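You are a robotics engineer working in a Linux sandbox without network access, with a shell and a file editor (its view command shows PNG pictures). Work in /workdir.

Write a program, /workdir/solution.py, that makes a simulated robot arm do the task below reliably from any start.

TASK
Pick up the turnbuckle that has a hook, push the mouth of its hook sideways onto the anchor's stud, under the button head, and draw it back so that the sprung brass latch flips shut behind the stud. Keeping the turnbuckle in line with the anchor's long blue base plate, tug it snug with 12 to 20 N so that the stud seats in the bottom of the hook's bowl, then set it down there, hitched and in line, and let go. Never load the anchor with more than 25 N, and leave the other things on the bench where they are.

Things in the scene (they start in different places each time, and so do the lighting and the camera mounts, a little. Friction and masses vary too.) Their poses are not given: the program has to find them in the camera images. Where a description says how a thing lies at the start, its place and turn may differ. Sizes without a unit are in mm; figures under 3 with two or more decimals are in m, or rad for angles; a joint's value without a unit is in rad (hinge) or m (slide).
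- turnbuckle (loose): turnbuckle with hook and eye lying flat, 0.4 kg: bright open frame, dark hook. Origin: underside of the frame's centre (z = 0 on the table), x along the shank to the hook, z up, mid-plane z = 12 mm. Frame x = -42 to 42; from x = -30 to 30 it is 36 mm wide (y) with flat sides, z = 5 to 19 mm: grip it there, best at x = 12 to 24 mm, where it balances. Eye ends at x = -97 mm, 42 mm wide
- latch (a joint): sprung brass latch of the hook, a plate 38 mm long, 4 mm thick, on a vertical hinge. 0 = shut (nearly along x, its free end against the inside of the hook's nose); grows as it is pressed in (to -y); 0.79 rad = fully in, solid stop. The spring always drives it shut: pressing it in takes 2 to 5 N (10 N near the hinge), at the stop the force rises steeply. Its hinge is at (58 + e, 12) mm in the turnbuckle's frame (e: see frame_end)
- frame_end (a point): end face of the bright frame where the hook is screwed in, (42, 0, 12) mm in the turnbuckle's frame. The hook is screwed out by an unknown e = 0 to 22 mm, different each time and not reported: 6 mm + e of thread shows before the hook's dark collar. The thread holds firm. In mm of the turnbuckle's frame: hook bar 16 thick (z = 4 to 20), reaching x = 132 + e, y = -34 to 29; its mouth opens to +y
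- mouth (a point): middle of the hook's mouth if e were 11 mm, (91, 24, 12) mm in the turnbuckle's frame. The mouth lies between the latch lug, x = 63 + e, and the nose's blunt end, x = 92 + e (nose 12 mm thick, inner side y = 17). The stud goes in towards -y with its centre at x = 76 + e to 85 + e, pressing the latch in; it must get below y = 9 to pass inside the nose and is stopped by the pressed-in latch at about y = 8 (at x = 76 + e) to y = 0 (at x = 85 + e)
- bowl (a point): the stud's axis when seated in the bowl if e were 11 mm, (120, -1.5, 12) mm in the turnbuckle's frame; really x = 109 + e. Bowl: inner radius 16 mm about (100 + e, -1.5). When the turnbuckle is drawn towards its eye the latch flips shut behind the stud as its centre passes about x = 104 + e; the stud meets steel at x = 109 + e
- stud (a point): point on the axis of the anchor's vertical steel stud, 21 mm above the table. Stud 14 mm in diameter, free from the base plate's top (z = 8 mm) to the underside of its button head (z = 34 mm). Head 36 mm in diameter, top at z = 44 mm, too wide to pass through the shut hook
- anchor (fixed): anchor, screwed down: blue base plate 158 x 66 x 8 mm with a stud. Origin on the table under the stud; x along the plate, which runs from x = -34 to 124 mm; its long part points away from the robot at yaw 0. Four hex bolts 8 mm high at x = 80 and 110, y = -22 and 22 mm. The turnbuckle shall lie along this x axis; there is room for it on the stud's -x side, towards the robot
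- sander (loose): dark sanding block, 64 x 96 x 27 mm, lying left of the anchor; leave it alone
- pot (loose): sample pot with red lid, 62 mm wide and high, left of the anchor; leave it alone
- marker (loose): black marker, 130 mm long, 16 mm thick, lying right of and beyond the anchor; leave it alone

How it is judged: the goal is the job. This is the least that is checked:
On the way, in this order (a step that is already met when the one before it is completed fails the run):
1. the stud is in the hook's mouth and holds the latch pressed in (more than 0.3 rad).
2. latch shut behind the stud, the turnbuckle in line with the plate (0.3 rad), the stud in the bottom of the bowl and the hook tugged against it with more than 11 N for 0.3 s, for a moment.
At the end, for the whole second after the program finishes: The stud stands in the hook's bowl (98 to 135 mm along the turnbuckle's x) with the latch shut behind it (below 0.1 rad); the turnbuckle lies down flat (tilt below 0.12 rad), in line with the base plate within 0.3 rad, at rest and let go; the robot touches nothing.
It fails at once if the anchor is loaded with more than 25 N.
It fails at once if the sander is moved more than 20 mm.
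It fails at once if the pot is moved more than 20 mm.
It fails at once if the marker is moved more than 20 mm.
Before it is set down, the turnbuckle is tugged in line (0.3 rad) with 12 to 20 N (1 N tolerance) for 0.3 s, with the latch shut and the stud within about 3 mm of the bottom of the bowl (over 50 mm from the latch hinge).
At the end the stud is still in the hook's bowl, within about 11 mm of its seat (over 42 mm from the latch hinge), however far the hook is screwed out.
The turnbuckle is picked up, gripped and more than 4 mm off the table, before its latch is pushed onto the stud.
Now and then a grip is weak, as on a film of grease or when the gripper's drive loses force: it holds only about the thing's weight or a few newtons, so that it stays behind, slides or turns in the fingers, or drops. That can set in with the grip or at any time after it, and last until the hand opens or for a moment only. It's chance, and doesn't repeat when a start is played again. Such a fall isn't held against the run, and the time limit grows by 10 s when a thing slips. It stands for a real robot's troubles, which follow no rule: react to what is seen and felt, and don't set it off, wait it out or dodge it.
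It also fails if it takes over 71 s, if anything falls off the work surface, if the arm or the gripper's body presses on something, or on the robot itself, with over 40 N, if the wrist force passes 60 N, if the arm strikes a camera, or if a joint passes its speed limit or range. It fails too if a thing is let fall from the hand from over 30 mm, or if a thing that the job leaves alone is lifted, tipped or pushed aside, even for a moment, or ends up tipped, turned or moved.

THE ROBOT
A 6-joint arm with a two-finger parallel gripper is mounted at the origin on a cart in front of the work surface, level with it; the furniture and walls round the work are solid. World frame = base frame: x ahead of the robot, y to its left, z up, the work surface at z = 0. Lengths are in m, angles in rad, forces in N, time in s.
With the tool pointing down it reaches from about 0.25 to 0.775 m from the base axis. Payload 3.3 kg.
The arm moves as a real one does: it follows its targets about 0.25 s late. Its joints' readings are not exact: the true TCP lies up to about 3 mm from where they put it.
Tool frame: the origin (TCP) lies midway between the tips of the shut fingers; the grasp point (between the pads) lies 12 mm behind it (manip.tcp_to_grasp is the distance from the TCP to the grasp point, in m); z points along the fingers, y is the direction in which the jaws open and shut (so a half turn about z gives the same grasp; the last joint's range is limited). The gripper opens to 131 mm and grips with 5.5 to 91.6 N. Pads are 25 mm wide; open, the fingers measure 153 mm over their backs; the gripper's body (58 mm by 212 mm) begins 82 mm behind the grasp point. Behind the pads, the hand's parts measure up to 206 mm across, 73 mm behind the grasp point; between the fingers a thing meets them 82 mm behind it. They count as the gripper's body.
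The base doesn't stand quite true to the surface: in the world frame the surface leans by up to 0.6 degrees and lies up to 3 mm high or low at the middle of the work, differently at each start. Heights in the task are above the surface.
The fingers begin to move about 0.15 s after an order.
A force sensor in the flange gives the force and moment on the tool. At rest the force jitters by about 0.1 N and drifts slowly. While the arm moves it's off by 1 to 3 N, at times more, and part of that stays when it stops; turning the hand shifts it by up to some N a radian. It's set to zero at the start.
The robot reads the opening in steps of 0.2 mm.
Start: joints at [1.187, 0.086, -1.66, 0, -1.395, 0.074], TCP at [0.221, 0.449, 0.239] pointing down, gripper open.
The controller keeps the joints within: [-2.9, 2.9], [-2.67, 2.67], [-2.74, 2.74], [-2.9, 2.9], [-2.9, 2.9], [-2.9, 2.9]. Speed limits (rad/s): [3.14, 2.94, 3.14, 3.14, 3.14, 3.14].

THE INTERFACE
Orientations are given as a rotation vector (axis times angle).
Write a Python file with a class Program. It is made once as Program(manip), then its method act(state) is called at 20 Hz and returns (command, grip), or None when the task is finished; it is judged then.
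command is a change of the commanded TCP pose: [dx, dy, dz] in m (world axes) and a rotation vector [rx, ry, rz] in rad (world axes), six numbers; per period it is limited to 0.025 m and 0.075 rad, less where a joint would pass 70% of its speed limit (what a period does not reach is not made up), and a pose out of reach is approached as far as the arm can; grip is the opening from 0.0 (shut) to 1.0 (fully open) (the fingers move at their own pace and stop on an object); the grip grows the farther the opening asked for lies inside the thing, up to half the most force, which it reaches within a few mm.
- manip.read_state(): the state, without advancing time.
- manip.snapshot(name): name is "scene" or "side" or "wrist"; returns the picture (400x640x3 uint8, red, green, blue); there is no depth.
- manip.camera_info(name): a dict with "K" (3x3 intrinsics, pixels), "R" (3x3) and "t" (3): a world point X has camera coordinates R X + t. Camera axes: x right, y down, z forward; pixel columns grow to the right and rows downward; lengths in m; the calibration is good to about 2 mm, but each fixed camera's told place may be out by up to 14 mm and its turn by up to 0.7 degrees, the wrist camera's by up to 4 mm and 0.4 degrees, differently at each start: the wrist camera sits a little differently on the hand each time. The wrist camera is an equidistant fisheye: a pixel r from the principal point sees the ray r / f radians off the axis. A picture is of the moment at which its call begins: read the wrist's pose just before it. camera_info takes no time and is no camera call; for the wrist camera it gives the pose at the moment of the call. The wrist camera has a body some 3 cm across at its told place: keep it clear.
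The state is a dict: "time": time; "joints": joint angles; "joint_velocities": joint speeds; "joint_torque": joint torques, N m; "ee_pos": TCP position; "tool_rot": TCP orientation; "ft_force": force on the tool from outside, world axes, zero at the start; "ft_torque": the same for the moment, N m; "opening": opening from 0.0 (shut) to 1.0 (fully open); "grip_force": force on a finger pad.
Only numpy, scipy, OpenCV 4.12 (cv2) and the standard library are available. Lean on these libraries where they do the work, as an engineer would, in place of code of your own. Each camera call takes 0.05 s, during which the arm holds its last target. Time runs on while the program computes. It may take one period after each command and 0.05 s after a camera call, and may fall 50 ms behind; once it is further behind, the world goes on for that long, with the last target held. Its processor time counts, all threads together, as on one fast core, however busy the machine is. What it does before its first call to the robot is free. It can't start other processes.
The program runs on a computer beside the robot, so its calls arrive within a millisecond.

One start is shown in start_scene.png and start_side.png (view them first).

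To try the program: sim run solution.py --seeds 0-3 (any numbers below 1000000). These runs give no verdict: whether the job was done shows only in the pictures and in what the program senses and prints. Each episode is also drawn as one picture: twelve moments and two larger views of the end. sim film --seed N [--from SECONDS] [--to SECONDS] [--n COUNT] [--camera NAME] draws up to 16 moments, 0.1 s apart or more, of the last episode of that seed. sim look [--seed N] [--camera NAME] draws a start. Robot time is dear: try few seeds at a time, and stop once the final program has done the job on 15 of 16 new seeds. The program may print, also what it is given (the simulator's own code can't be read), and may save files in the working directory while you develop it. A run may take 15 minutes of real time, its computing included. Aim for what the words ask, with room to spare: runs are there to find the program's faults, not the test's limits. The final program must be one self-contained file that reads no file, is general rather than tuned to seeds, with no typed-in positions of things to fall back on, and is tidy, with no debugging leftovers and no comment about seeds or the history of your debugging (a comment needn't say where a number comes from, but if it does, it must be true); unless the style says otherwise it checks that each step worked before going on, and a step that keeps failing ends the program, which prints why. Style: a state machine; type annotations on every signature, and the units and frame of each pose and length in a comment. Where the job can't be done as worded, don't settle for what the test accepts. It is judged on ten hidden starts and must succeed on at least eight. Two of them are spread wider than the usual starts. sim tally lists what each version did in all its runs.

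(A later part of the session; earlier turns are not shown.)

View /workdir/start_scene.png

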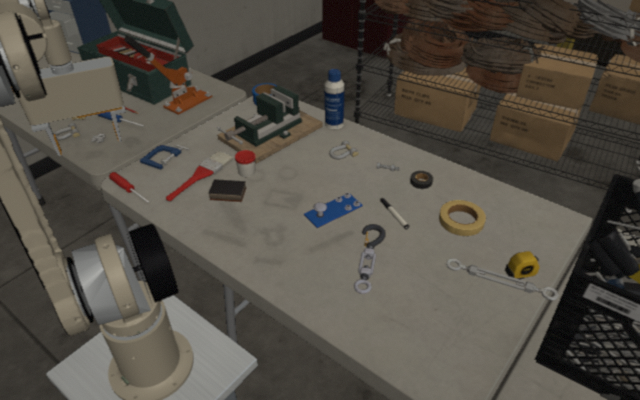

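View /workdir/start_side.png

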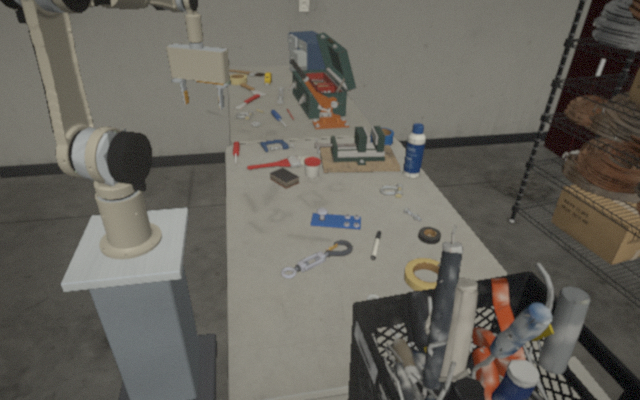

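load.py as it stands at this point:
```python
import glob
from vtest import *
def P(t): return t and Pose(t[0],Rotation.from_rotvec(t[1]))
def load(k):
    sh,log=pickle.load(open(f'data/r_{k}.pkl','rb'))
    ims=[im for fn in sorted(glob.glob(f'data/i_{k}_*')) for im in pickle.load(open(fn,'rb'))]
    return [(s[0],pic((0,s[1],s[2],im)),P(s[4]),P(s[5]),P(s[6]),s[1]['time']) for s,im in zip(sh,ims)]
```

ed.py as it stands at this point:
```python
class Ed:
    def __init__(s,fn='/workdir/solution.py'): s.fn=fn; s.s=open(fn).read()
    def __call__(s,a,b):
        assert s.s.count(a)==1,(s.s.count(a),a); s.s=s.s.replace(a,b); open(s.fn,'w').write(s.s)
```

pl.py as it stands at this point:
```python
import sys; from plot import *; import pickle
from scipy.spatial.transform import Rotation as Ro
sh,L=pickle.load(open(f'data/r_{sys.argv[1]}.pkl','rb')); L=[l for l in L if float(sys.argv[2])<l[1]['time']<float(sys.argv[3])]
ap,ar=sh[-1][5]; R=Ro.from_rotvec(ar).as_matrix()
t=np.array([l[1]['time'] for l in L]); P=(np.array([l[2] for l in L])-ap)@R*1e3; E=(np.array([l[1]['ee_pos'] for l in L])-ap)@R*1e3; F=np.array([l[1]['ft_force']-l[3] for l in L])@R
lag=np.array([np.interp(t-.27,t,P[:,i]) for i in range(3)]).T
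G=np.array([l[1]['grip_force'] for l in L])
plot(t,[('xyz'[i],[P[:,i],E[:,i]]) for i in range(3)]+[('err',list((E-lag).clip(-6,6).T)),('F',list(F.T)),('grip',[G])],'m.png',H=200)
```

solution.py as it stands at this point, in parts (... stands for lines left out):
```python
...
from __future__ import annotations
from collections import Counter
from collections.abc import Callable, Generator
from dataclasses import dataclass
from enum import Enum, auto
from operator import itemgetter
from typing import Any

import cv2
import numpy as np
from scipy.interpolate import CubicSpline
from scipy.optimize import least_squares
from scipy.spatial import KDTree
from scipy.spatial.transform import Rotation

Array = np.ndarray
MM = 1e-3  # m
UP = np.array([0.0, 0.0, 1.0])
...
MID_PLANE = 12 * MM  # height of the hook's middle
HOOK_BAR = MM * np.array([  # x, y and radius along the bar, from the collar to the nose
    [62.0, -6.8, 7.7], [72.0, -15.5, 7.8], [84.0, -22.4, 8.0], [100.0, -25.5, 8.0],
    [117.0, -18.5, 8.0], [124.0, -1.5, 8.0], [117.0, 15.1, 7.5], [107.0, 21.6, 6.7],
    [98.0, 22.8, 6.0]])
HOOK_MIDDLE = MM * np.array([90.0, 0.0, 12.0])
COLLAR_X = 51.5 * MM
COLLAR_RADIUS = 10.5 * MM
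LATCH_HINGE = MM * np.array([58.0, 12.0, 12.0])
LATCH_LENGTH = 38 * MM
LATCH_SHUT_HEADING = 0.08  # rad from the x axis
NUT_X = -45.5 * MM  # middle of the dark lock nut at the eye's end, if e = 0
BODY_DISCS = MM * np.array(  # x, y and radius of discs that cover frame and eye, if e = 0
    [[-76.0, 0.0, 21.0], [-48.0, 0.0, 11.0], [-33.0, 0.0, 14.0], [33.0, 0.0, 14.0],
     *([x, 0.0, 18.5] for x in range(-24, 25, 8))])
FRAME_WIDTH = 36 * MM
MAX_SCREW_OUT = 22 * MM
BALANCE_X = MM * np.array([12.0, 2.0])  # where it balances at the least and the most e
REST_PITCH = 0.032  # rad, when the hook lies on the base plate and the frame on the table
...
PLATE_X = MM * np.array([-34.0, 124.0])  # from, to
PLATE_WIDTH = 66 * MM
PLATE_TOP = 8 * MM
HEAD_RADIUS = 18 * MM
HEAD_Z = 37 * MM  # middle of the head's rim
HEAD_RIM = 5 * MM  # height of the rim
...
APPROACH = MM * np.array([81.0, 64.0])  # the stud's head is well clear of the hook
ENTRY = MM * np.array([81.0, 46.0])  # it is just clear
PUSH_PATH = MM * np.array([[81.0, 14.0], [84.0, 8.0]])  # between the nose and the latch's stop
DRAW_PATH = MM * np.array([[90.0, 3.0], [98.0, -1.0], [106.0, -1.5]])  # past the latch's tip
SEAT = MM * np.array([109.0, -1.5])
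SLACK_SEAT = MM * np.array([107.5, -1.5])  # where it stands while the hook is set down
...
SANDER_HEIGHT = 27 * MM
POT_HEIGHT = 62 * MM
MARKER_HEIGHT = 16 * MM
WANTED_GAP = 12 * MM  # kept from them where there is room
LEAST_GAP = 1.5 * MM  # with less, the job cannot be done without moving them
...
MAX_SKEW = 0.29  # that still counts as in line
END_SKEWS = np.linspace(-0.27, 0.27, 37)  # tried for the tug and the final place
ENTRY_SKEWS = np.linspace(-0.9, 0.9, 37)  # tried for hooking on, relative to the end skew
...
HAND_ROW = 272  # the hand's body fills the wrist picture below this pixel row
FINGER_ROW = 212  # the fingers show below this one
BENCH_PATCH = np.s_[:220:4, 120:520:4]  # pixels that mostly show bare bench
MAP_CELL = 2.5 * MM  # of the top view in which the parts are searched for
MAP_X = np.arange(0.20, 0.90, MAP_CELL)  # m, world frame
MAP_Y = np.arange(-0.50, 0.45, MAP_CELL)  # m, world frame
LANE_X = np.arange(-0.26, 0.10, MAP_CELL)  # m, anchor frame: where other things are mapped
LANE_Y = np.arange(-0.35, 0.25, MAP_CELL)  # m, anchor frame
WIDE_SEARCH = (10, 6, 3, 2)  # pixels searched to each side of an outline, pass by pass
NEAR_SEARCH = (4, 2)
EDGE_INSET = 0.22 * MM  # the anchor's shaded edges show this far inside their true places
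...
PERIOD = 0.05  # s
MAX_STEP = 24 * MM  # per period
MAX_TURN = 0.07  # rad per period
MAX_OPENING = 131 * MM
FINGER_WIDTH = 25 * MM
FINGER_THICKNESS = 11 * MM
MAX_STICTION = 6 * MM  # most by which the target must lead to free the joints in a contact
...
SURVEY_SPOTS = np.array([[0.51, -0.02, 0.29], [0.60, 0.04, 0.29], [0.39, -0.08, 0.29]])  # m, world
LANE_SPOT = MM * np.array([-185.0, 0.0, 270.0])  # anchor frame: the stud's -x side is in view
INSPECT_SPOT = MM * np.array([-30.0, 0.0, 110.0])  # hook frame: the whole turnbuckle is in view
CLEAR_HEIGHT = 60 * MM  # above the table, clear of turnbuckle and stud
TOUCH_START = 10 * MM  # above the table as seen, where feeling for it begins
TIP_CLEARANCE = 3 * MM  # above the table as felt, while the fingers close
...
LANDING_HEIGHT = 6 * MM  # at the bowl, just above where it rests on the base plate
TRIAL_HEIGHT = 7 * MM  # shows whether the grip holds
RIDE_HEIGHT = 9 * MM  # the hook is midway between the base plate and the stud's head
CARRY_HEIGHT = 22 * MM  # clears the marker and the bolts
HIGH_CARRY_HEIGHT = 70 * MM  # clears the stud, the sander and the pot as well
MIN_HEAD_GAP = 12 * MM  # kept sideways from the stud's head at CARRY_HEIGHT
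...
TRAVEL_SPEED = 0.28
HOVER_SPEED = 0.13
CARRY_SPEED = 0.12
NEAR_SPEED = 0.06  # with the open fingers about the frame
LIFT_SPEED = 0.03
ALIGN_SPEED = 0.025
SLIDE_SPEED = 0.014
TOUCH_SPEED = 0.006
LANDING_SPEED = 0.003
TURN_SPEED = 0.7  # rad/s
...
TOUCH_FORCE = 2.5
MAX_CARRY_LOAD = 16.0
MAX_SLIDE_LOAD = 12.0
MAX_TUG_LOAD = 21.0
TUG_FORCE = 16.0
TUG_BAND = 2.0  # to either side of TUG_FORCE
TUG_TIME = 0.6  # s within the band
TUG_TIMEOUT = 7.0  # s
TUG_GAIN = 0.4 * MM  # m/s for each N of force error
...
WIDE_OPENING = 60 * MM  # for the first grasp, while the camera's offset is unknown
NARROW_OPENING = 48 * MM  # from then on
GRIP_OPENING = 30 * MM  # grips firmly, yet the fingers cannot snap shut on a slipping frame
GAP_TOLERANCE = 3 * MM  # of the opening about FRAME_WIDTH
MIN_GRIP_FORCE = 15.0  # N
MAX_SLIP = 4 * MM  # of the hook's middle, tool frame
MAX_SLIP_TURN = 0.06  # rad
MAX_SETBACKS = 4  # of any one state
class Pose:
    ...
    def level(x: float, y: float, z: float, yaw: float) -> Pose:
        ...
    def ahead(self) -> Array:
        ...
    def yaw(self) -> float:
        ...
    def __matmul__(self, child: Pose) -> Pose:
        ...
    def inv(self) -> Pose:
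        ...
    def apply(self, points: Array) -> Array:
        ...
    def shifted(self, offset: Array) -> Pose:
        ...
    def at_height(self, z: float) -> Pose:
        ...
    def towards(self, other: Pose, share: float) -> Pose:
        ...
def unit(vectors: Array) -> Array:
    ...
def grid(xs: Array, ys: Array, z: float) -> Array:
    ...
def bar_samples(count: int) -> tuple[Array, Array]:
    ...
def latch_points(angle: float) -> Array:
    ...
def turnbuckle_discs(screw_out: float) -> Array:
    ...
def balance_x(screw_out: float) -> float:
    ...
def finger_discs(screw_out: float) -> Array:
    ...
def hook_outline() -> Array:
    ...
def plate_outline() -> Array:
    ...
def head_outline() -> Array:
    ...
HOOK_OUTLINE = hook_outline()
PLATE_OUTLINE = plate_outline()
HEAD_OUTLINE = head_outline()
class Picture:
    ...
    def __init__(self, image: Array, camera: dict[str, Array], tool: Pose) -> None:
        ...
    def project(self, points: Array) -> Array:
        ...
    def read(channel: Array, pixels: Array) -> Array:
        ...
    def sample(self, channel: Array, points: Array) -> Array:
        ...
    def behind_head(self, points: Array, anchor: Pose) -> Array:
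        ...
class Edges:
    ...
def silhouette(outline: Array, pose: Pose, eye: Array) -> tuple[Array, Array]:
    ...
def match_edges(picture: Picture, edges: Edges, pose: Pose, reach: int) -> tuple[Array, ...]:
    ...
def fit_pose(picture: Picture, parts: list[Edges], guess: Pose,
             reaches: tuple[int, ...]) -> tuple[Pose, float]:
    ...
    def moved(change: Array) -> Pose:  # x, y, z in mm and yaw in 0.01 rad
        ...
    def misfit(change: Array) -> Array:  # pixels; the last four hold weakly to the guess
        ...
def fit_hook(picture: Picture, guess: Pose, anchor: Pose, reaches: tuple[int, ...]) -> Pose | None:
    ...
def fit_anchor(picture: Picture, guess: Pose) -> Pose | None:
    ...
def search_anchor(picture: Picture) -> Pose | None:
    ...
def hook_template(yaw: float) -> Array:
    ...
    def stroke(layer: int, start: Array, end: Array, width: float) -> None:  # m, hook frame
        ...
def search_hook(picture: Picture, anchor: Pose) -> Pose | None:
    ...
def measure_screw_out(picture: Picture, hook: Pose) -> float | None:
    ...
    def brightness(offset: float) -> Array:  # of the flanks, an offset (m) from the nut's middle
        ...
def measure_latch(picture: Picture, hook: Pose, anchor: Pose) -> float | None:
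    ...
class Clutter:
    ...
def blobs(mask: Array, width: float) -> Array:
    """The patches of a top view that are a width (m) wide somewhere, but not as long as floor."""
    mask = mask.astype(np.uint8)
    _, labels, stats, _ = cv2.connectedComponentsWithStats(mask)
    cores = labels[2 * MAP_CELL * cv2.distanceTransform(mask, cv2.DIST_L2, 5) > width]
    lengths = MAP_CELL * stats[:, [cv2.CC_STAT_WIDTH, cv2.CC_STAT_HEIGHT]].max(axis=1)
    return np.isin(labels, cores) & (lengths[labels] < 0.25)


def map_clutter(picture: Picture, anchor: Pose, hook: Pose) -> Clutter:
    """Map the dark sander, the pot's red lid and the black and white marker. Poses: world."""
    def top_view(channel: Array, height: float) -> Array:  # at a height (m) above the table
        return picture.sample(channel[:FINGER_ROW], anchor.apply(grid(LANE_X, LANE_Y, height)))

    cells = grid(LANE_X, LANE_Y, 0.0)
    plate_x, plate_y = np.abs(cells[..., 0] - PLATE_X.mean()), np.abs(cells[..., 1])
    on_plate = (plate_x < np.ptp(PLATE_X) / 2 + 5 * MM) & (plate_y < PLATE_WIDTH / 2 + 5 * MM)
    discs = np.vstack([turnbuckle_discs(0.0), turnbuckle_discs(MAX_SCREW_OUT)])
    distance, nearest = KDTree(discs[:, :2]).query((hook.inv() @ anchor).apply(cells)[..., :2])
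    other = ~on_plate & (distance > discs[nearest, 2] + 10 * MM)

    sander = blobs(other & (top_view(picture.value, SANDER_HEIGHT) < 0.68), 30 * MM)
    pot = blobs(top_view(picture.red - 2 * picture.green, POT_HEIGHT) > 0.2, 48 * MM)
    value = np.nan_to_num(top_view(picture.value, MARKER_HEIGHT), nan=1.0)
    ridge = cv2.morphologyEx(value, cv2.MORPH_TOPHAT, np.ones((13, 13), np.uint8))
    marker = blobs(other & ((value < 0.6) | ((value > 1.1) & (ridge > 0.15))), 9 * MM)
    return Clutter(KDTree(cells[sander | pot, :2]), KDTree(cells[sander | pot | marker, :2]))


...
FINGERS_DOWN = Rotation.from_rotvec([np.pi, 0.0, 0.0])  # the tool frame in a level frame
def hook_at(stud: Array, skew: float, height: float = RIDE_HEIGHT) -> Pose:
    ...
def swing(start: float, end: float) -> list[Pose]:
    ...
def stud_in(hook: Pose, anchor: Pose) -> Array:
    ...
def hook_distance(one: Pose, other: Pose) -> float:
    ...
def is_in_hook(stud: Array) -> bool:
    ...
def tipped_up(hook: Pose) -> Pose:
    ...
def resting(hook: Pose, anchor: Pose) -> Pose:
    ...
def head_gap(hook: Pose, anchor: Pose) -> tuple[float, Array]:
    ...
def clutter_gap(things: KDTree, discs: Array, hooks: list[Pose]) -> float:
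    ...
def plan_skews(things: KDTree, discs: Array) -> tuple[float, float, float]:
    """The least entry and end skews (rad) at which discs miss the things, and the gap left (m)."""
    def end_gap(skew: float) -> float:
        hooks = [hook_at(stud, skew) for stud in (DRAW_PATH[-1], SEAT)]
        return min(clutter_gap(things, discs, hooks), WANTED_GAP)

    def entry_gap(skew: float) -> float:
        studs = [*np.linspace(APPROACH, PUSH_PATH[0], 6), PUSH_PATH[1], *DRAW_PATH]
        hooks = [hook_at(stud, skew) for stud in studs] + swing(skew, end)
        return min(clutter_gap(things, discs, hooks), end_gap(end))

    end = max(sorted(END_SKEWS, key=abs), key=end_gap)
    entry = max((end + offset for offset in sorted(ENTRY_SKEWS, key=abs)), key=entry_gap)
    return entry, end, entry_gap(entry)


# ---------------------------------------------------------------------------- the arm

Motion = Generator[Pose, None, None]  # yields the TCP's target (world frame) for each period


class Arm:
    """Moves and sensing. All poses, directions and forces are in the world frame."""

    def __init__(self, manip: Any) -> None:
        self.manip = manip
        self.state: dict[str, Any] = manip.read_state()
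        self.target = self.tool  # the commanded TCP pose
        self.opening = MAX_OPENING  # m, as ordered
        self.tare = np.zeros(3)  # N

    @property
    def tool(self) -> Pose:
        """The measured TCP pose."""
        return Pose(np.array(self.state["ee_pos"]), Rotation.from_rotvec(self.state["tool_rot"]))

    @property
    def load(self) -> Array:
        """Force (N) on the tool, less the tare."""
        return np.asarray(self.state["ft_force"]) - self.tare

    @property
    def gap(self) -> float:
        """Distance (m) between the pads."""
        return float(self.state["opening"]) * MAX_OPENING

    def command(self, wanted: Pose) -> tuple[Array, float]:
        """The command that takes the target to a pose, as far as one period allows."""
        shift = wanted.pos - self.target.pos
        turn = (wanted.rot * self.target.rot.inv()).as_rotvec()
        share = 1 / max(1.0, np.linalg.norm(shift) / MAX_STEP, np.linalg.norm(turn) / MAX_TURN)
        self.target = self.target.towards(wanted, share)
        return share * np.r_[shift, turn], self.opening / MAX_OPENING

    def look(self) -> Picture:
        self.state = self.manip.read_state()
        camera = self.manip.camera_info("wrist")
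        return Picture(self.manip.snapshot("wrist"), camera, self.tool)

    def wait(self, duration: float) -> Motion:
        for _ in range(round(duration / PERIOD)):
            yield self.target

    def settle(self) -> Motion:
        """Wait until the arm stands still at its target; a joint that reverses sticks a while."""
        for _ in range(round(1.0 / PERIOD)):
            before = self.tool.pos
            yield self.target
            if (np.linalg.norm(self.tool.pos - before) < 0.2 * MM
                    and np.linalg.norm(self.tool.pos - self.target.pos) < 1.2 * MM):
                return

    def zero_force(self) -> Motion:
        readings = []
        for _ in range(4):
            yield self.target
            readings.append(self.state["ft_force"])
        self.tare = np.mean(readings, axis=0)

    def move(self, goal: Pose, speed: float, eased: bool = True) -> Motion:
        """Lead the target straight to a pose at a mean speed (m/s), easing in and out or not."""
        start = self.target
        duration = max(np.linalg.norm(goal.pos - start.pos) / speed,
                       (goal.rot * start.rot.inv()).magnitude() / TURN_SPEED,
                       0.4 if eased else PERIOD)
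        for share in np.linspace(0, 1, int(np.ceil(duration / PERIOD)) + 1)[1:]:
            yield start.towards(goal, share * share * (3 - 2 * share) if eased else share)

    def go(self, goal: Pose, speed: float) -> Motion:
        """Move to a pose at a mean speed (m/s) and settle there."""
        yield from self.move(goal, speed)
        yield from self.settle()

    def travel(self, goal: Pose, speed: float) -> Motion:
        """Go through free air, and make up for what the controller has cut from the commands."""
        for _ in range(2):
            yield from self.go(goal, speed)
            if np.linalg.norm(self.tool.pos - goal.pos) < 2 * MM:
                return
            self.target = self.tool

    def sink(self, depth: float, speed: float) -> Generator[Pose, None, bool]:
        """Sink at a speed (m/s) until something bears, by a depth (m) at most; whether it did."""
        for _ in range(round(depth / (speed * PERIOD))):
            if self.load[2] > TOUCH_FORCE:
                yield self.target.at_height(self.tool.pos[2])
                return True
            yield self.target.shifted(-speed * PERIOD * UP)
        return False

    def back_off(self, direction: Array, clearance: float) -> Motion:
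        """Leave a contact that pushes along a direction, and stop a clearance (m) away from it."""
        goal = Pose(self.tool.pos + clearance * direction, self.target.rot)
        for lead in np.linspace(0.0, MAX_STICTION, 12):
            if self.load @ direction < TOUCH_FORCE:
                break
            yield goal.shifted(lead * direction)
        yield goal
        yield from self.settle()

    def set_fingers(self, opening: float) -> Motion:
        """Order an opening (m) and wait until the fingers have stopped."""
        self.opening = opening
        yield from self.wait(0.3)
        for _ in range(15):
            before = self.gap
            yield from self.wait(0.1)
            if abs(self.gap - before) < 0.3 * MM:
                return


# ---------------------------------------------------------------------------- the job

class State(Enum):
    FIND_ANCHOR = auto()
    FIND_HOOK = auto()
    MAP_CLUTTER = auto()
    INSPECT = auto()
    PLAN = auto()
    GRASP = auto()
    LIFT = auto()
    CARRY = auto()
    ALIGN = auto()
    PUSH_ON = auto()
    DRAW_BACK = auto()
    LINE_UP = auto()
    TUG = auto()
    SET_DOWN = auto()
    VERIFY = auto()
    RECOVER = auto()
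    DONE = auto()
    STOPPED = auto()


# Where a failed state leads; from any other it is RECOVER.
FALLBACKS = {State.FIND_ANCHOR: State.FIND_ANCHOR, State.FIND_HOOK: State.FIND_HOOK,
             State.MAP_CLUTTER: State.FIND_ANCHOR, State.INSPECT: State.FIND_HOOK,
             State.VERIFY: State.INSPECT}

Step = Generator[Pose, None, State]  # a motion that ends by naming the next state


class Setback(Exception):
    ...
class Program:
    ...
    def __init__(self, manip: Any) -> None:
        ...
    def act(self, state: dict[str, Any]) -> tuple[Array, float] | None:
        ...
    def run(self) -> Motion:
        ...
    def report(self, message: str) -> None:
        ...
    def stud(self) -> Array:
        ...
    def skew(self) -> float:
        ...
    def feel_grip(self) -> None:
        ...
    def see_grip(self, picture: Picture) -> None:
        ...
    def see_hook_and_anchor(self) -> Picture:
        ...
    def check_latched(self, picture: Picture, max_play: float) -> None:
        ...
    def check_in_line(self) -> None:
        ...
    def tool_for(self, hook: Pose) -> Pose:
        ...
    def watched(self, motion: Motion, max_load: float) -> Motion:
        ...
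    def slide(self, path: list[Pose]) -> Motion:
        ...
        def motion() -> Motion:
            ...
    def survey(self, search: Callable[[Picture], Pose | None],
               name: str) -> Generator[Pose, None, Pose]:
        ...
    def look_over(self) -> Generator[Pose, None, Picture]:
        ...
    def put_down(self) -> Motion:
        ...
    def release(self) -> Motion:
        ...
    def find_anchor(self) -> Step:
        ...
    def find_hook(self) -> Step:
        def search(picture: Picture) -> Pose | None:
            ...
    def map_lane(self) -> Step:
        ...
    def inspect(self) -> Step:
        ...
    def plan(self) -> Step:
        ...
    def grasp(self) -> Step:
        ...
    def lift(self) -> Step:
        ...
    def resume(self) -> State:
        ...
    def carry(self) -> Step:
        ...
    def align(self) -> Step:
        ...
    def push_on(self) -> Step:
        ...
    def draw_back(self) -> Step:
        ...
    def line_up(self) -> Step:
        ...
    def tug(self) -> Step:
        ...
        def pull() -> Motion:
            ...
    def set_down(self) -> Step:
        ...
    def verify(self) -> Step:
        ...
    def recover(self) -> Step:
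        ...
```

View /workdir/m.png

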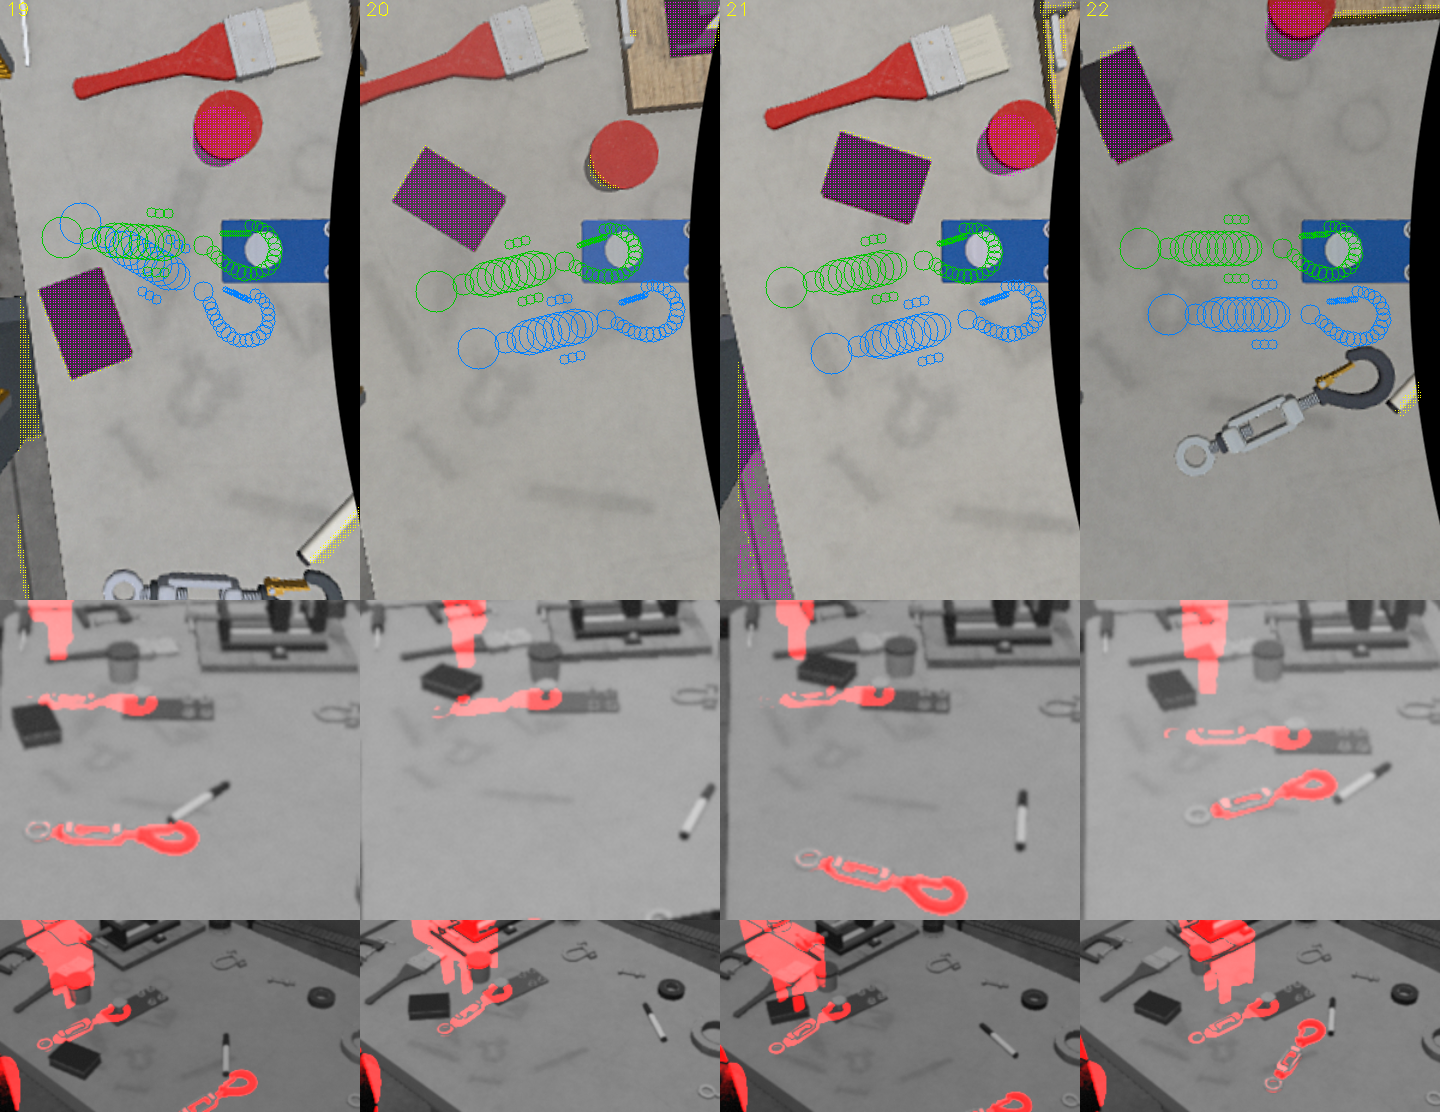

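```bash
cd /workdir; python3 - <<'E'
from load import *
for k in (19,20,21,22):
    st,p,h,a,_,t=[s for s in load(k) if s[0]=='MAP_CLUTTER'][-1]
    G=a.apply(grid(LANE_X,LANE_Y,.062)); d=np.nan_to_num(p.sample(p.red-p.green,G)); v=p.sample(p.value,a.apply(grid(LANE_X,LANE_Y,.027)))
    print(k,'r-g',np.histogram(d,np.arange(.1,1.2,.1))[0],'val',np.histogram(v[np.isfinite(v)],np.arange(.2,1.5,.1))[0])
from ed import Ed
rep=Ed()
rep("top_view(picture.red - 2 * picture.green, POT_HEIGHT) > 0.2","top_view(picture.red - picture.green, POT_HEIGHT) > 0.4")
rep('''    """The patches of a top view that are a width (m) wide somewhere, but not as long as floor."""
    mask = mask.astype(np.uint8)
    _, labels, stats, _ = cv2.connectedComponentsWithStats(mask)
    cores = labels[2 * MAP_CELL * cv2.distanceTransform(mask, cv2.DIST_L2, 5) > width]
    lengths = MAP_CELL * stats[:, [cv2.CC_STAT_WIDTH, cv2.CC_STAT_HEIGHT]].max(axis=1)
    return np.isin(labels, cores) & (lengths[labels] < 0.25)
''','''    """The patches of a top view's mask that are more than a width (m) wide somewhere."""
    widths = 2 * MAP_CELL * ndimage.distance_transform_edt(mask)
    return ndimage.binary_propagation(widths > width, np.ones((3, 3)), mask)


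def bench_area(value: Array) -> Array:
    """Where a top view shows the bench, not the floor: the hull of its largest bright patch."""
    bright = ndimage.binary_opening(value > 0.8, iterations=2).astype(np.uint8)
    contours, _ = cv2.findContours(bright, cv2.RETR_EXTERNAL, cv2.CHAIN_APPROX_SIMPLE)
    hull = cv2.convexHull(max(contours, key=cv2.contourArea))
    return cv2.fillConvexPoly(np.zeros_like(bright), hull, 1) > 0
''')
rep("from scipy.interpolate","from scipy import ndimage\nfrom scipy.interpolate")
rep('''    other = ~on_plate & (distance > discs[nearest, 2] + 10 * MM)
''','''    on_turnbuckle = distance < discs[nearest, 2] + 10 * MM
    other = bench_area(top_view(picture.value, 0.0)) & ~on_plate & ~on_turnbuckle
''')
E
python3 lane.py 19 20 21 22; cp m.png m2.png
cat solution.py shim.py > dev.py; for s in 174 305 125 173; do sim run dev.py --seeds $s | cut -c1-215 | grep -v "FIND_\|LIFT done\|lies hitched\|SET_DOWN done\|1 run\|PLAN done\|GRASP done\|CARRY done\|DRAW_BACK done"; done; python3 lane.py 23 24 25 26
```

View /workdir/m2.png

View /workdir/m.png

```text
19 r-g [186 159  43  47  47  74 905   7   0   0] val [    8  1111   818   626  1885   409   470  9214 17227  1096   123    94]
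20 r-g [624  78  48  52 100 864   0   0   0   0] val [   12   264  1009   296   272   225   263  9734 20027   962    16     0]
21 r-g [254  66  47  50  49  87 920   0   0   0] val [    3  1098   870   361  1376   251   345  9524 18300   834   114     2]
22 r-g [601  69  26  31  34  48 491  68   0   0] val [    7   994   276   467   175   179   395 10798 19264   226   272    30]
19 0.013000000000000001 -0.51 -0.06 0.011782354184130667
20 0.0034999999999999996 0.22500000000000003 0.22500000000000003 0.012
21 0.0125 0.24500000000000005 0.195 0.012
22 0.0155 0.0 0.0 0.012
seed 174: ran (61.97 s, 0.32 s of it while the program computed)
  peaks (forces smoothed over 0.04 s; joint_speed as a share of its limit): {'wrist_N': 17.06, 'joint_speed': 0.39}
  printed:
      5.4 s  MAP_CLUTTER done skew 0.454 stud [224.8 465.2] dz 7.0 yaw 0.406 anchor [537.2 245.1 -11.2] -0.048 tcpz 263.1 F [-0.9 -2.7  0.2] maxF 4.6
      8.3 s  INSPECT done skew 0.454 stud [227.1 461.7] dz 7.7 yaw 0.406 anchor [537.2 245.1 -11.2] -0.048 tcpz 106.5 F [-0.4 -1.5  0.5] maxF 5.0 e 17.0
      8.4 s  hooking on at -0.55 rad and tugging at +0.00 rad to the base plate, at least 12 mm clear of other things
     25.0 s  ALIGN done skew -0.551 stud [81.1 45.5] dz 9.5 yaw -0.593 anchor [535.4 241.2  -7.2] -0.042 tcpz 6.2 F [-0.  -0.1 -0. ] held [85.6 -0.9 -8.1] 0.002 maxF 2.4
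     28.9 s  PUSH_ON done skew -0.553 stud [84.4  8.1] dz 9.4 yaw -0.595 anchor [535.7 240.8  -7.2] -0.043 tcpz 6.3 F [-2.7 -2.3 -0.3] held [85.6 -0.2 -7.8] 0.007 maxF 4.2
     37.1 s  LINE_UP done skew 0.000 stud [105.    0.4] dz 9.5 yaw -0.043 anchor [535.3 242.8  -7.1] -0.043 tcpz 7.5 F [ 1.3  0.6 -0.3] held [85.5 -1.  -6.8] 0.001 maxF 1.9
     39.8 s  TUG failed: the hook has slipped 5 mm in the fingers
     43.8 s  RECOVER done skew 0.003 stud [110.7   0.3] dz 5.3 yaw -0.040 anchor [535.3 242.8  -7.1] -0.043 tcpz 51.8 F [-0.1 -0.7  4.4] maxF 12.1
     44.9 s  INSPECT done skew 0.005 stud [109.   0.] dz 3.4 yaw -0.038 anchor [536.2 243.7  -8.6] -0.043 tcpz 107.9 F [ 0.3 -0.3  4.7] maxF 5.2 e 17.0
     51.7 s  LINE_UP done skew 0.002 stud [106.   -1.6] dz 9.8 yaw -0.041 anchor [535.4 242.7  -7.1] -0.043 tcpz 5.1 F [ 0.  -0.1 -0.1] held [85.7 -1.  -9.5] -0.000 maxF 0.7
     54.5 s  tugged snug with 15.6 N
     54.5 s  TUG done skew -0.004 stud [109.1  -1.6] dz 10.0 yaw -0.046 anchor [535.4 242.7  -6.9] -0.042 tcpz 6.4 F [15.6 -2.3 -2.2] held [85.7 -1.  -8.1] 0.001 maxF 15.8
     60.5 s  VERIFY done skew -0.010 stud [107.9  -1.5] dz 4.9 yaw -0.051 anchor [535.9 243.6  -8.2] -0.041 tcpz 103.7 F [0.7 0.5 4.8] maxF 5.6
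    saved 23
seed 174 drawn, picture: /workdir/pics/film_28_174.png
seed 305: ran (37.54 s, 0.29 s of it while the program computed)
  peaks (forces smoothed over 0.04 s; joint_speed as a share of its limit): {'wrist_N': 16.74, 'joint_speed': 0.3}
  printed:
      5.3 s  MAP_CLUTTER done skew -0.003 stud [ 64.6 411.9] dz -2.6 yaw 0.038 anchor [589.6 219.   -8.4] 0.042 tcpz 264.0 F [-1.5 -0.4  0.3] maxF 4.5
      7.7 s  INSPECT done skew -0.011 stud [ 63.5 409.3] dz -0.3 yaw 0.031 anchor [589.6 219.   -8.4] 0.042 tcpz 99.7 F [-1.6  0.   0.5] maxF 3.0 e 8.5
      7.8 s  hooking on at +0.27 rad and tugging at +0.27 rad to the base plate, at least 2 mm clear of other things
     20.2 s  ALIGN done skew 0.271 stud [81.  45.8] dz 9.6 yaw 0.310 anchor [587.6 218.6  -4.3] 0.039 tcpz 11.4 F [ 0.1 -0.  -0.1] held [82.4  0.9 -5.9] -0.003 maxF 1.0
     24.1 s  PUSH_ON done skew 0.268 stud [84.9  7.4] dz 8.6 yaw 0.309 anchor [588.3 218.2  -3.7] 0.042 tcpz 10.8 F [-0.9 -3.5 -1.1] held [82.3  1.  -6.1] -0.003 maxF 4.2
     26.9 s  LINE_UP done skew 0.272 stud [105.7  -1.5] dz 9.7 yaw 0.311 anchor [588.3 218.5  -4. ] 0.039 tcpz 11.5 F [ 0.  -0.2 -0.3] held [82.5  1.  -6.1] -0.003 maxF 0.4
     30.5 s  tugged snug with 14.7 N
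     30.5 s  TUG done skew 0.270 stud [109.  -2.] dz 11.9 yaw 0.310 anchor [588.4 218.5  -4.2] 0.040 tcpz 13.0 F [14.1  3.9 -1.7] held [82.5  0.9 -5.7] -0.004 maxF 15.5
     36.1 s  VERIFY done skew 0.263 stud [107.6  -1.7] dz 4.1 yaw 0.303 anchor [588.4 218.9  -5.5] 0.041 tcpz 104.8 F [ 0.2 -0.1  4. ] maxF 4.9
    saved 24
seed 305 drawn, picture: /workdir/pics/film_29_305.png
seed 125: ran (9.24 s, 0.24 s of it while the program computed)
  peaks (forces smoothed over 0.04 s; joint_speed as a share of its limit): {'wrist_N': 1.65, 'joint_speed': 0.41}
  printed:
      5.3 s  MAP_CLUTTER done skew 0.560 stud [160.6 316. ] dz 0.1 yaw 0.375 anchor [582.  208.3  -4.8] -0.185 tcpz 267.6 F [ 0.2 -2.8  0.4] maxF 4.1
      7.7 s  INSPECT done skew 0.570 stud [163.7 314.3] dz 1.4 yaw 0.385 anchor [582.  208.3  -4.8] -0.185 tcpz 106.0 F [ 0.5 -1.1 -0.5] maxF 4.4 e 6.0
      7.8 s  stopping: the turnbuckle cannot be hitched in line with the base plate without moving something that must be left alone
    saved 25
seed 125 drawn, picture: /workdir/pics/film_30_125.png
seed 173: ran (48.77 s, 0.32 s of it while the program computed)
  peaks (forces smoothed over 0.04 s; joint_speed as a share of its limit): {'wrist_N': 16.61, 'joint_speed': 0.45}
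  printed:
      5.4 s  MAP_CLUTTER done skew 0.710 stud [193.2 313.5] dz 4.6 yaw 0.435 anchor [595.8 217.5  -4.9] -0.275 tcpz 266.4 F [-0.3  1.7 -0.1] maxF 4.3
      7.9 s  INSPECT done skew 0.717 stud [195.1 311.5] dz 3.3 yaw 0.442 anchor [595.8 217.5  -4.9] -0.275 tcpz 110.4 F [-0.7  0.9 -0.2] maxF 4.5 e 6.0
      8.0 s  hooking on at +0.32 rad and tugging at +0.27 rad to the base plate, at least 4 mm clear of other things
     13.8 s  LIFT failed: the hook has slipped 10 mm in the fingers
     16.9 s  RECOVER done skew 0.712 stud [192.7 313.7] dz 4.2 yaw 0.437 anchor [595.8 217.5  -4.9] -0.275 tcpz 53.8 F [-0.3 -0.  -0.3] maxF 8.9
     18.0 s  INSPECT done skew 0.722 stud [194.9 313.1] dz 2.9 yaw 0.447 anchor [595.8 217.5  -4.9] -0.275 tcpz 108.7 F [ 0.   0.  -0.6] maxF 2.7 e 6.0
     30.6 s  ALIGN done skew 0.319 stud [81.1 45.5] dz 9.1 yaw 0.045 anchor [593.6 218.4  -0.9] -0.274 tcpz 11.1 F [ 0.2 -0.2  0.1] held [80.9  1.8 -9.1] 0.004 maxF 0.9
     34.5 s  PUSH_ON done skew 0.319 stud [83.8  7.4] dz 9.1 yaw 0.044 anchor [594.  218.   -0.2] -0.275 tcpz 11.5 F [-0.9 -3.9 -0.3] held [80.8  1.8 -9.4] 0.006 maxF 3.9
     38.1 s  LINE_UP done skew 0.269 stud [105.7  -1.9] dz 9.3 yaw -0.005 anchor [594.1 218.1  -0.3] -0.274 tcpz 11.6 F [ 0.   0.2 -0.1] held [80.9  1.8 -9.4] 0.004 maxF 1.1
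     41.4 s  tugged snug with 15.3 N
     41.4 s  TUG done skew 0.269 stud [109.1  -1.6] dz 11.0 yaw -0.008 anchor [594.2 218.2  -0.6] -0.277 tcpz 13.0 F [15.3 -0.2 -3.4] held [81.   1.8 -8.8] 0.005 maxF 15.6
     47.3 s  VERIFY done skew 0.265 stud [107.1  -1.9] dz 4.2 yaw -0.009 anchor [594.6 217.9  -1.4] -0.274 tcpz 108.8 F [0.4 0.4 3.6] maxF 4.8
    saved 26
seed 173 drawn, picture: /workdir/pics/film_31_173.png
23 0.017 -0.55 0.0 0.012
24 0.0085 0.27 0.27 0.001976842211482233
25 0.006 0.27 0.27 -0.008696743480940053
26 0.006 0.32000000000000006 0.27 0.004468594742793972
```

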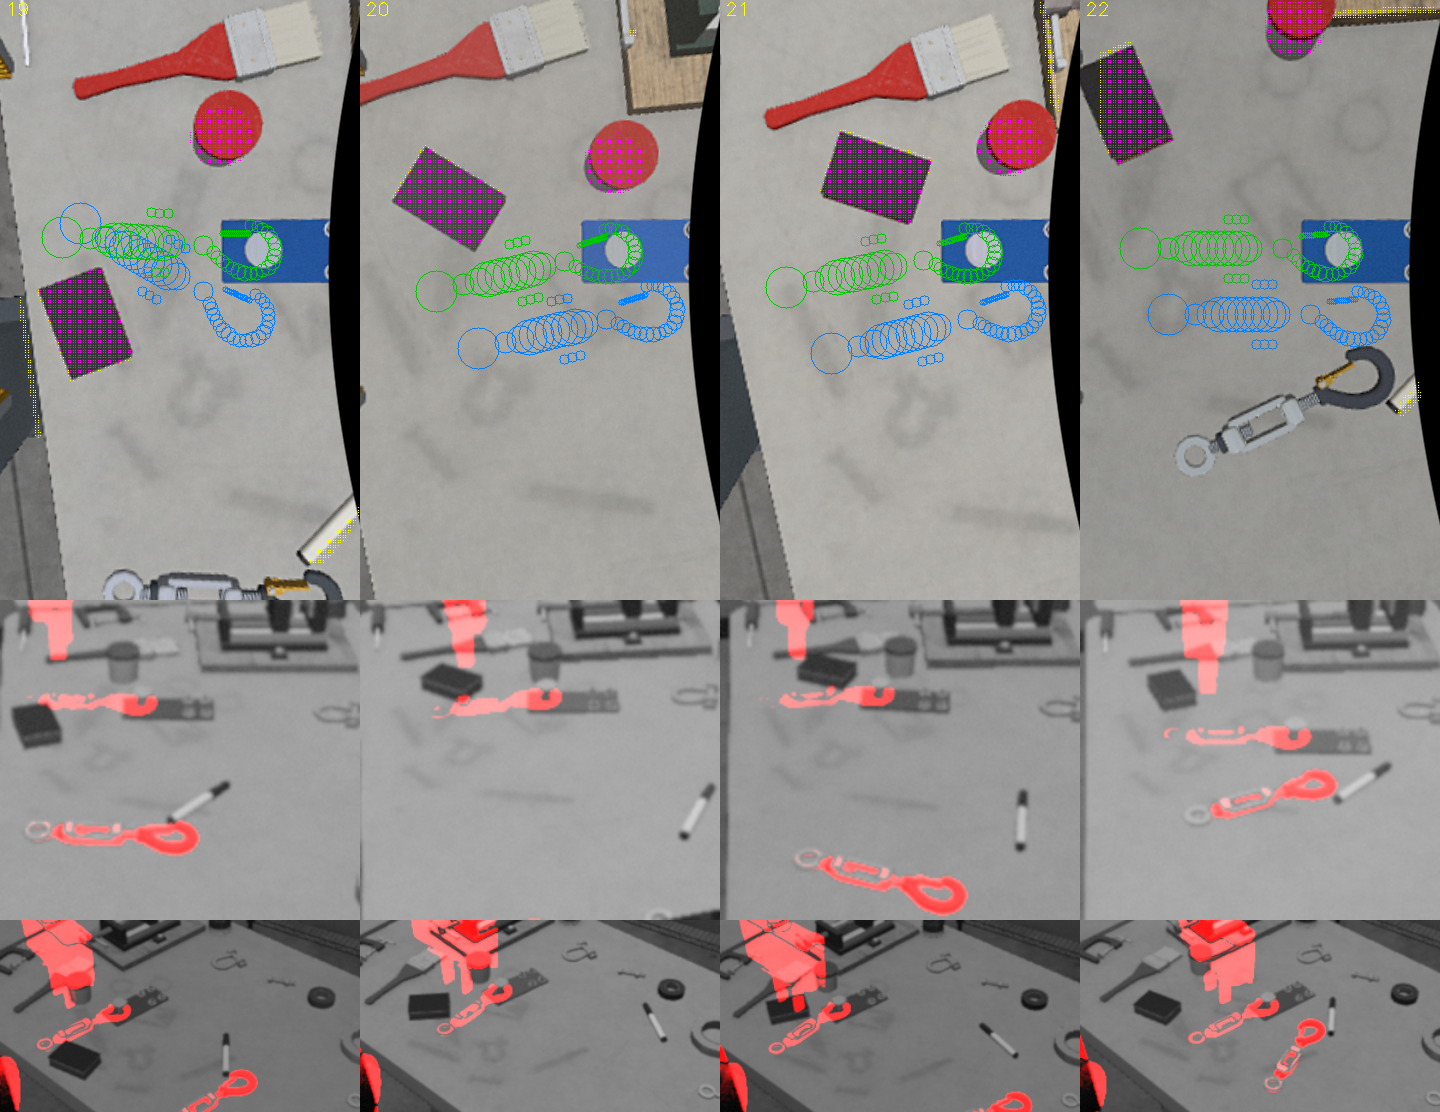

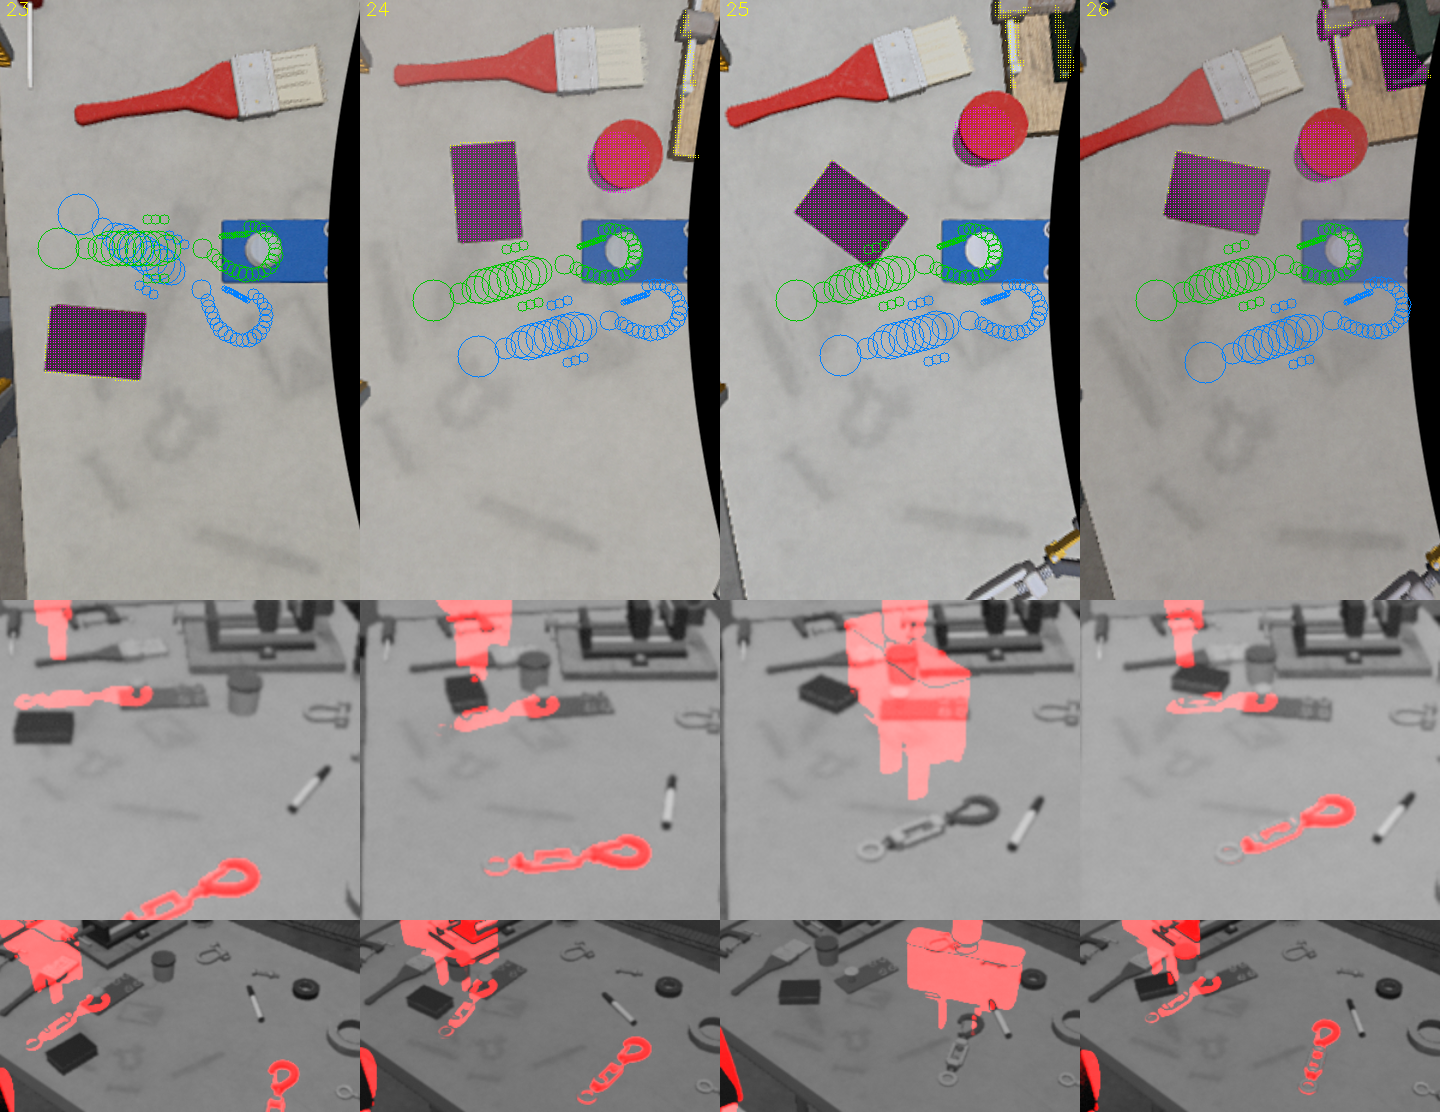

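```bash
cd /workdir; python3 pl.py 23 24 45; python3 - <<'E'
from load import *
S=load(23)
for st,p,h,a,held,t in S[::2]:
    if 24<t<45 and held: print(st,round(t,1),(held.apply(HOOK_MIDDLE)*1e3).round(1),round(held.yaw,3),end=' | ')
for k in (23,24,25,26):
    st,p,h,a,_,t=[s for s in load(k) if s[0]=='MAP_CLUTTER'][-1]
    v=p.sample(p.value[:212],a.apply(grid(LANE_X,LANE_Y,.027))); print('\n',k,np.histogram(v[np.isfinite(v)],np.arange(.3,.9,.05))[0],end='')
E
```

View /workdir/m.png

```text
ALIGN 24.1 [85.6 -0.9 -8.1] 0.002 | ALIGN 24.6 [85.6 -0.9 -8. ] 0.002 | PUSH_ON 25.3 [85.6 -0.9 -8.1] 0.002 | PUSH_ON 25.8 [85.6 -0.9 -8. ] 0.003 | PUSH_ON 26.3 [85.7 -0.8 -7.8] 0.003 | PUSH_ON 26.8 [85.6 -0.9 -8. ] 0.003 | PUSH_ON 27.3 [85.6 -0.9 -8.1] 0.002 | PUSH_ON 27.8 [85.5 -0.7 -8.3] 0.007 | PUSH_ON 28.3 [85.6 -0.3 -7.8] 0.007 | PUSH_ON 28.8 [85.6 -0.1 -7.6] 0.008 | DRAW_BACK 29.2 [85.6 -0.2 -7.8] 0.007 | DRAW_BACK 29.7 [85.6 -0.1 -7.5] 0.008 | DRAW_BACK 30.2 [85.6 -0.1 -7.6] 0.009 | DRAW_BACK 30.7 [85.7 -0.1 -7.5] 0.008 | DRAW_BACK 31.2 [85.4 -0.8 -7.4] 0.006 | DRAW_BACK 31.6 [85.5 -1.  -6.8] 0.001 | LINE_UP 32.1 [85.5 -1.  -6.8] 0.002 | LINE_UP 32.6 [85.5 -1.  -6.9] 0.002 | LINE_UP 33.1 [85.5 -1.  -6.9] 0.001 | LINE_UP 33.6 [85.5 -0.9 -6.9] 0.002 | LINE_UP 34.1 [85.5 -0.9 -7. ] 0.003 | LINE_UP 34.6 [85.5 -0.9 -7. ] 0.002 | LINE_UP 35.1 [85.5 -1.  -6.9] 0.002 | LINE_UP 35.6 [85.5 -1.  -6.9] 0.003 | LINE_UP 36.1 [85.5 -1.  -6.9] 0.002 | LINE_UP 36.6 [85.5 -0.9 -6.9] 0.003 | LINE_UP 37.1 [85.5 -1.  -6.8] 0.002 | TUG 37.6 [85.5 -1.  -6.8] 0.001 | TUG 38.1 [85.5 -1.  -6.5] 0.002 | TUG 38.6 [85.5 -1.  -6.3] 0.002 | TUG 39.1 [86.5 -1.  -6.2] 0.002 | TUG 39.6 [88.1 -1.  -6.1] 0.001 | INSPECT 44.9 [89.6 -1.  -5.9] 0.002 | 
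 23 [890  41  51  29  26  66 151  65  51  55 123 208]
 24 [  0  12 548 462  63 100  59  67  74 115 114 196]
 25 [559 416  90 148 108 114 109 126 121 113 151 282]
 26 [ 51 124 205 363 250 514 212 154 140 147 201 234]
```

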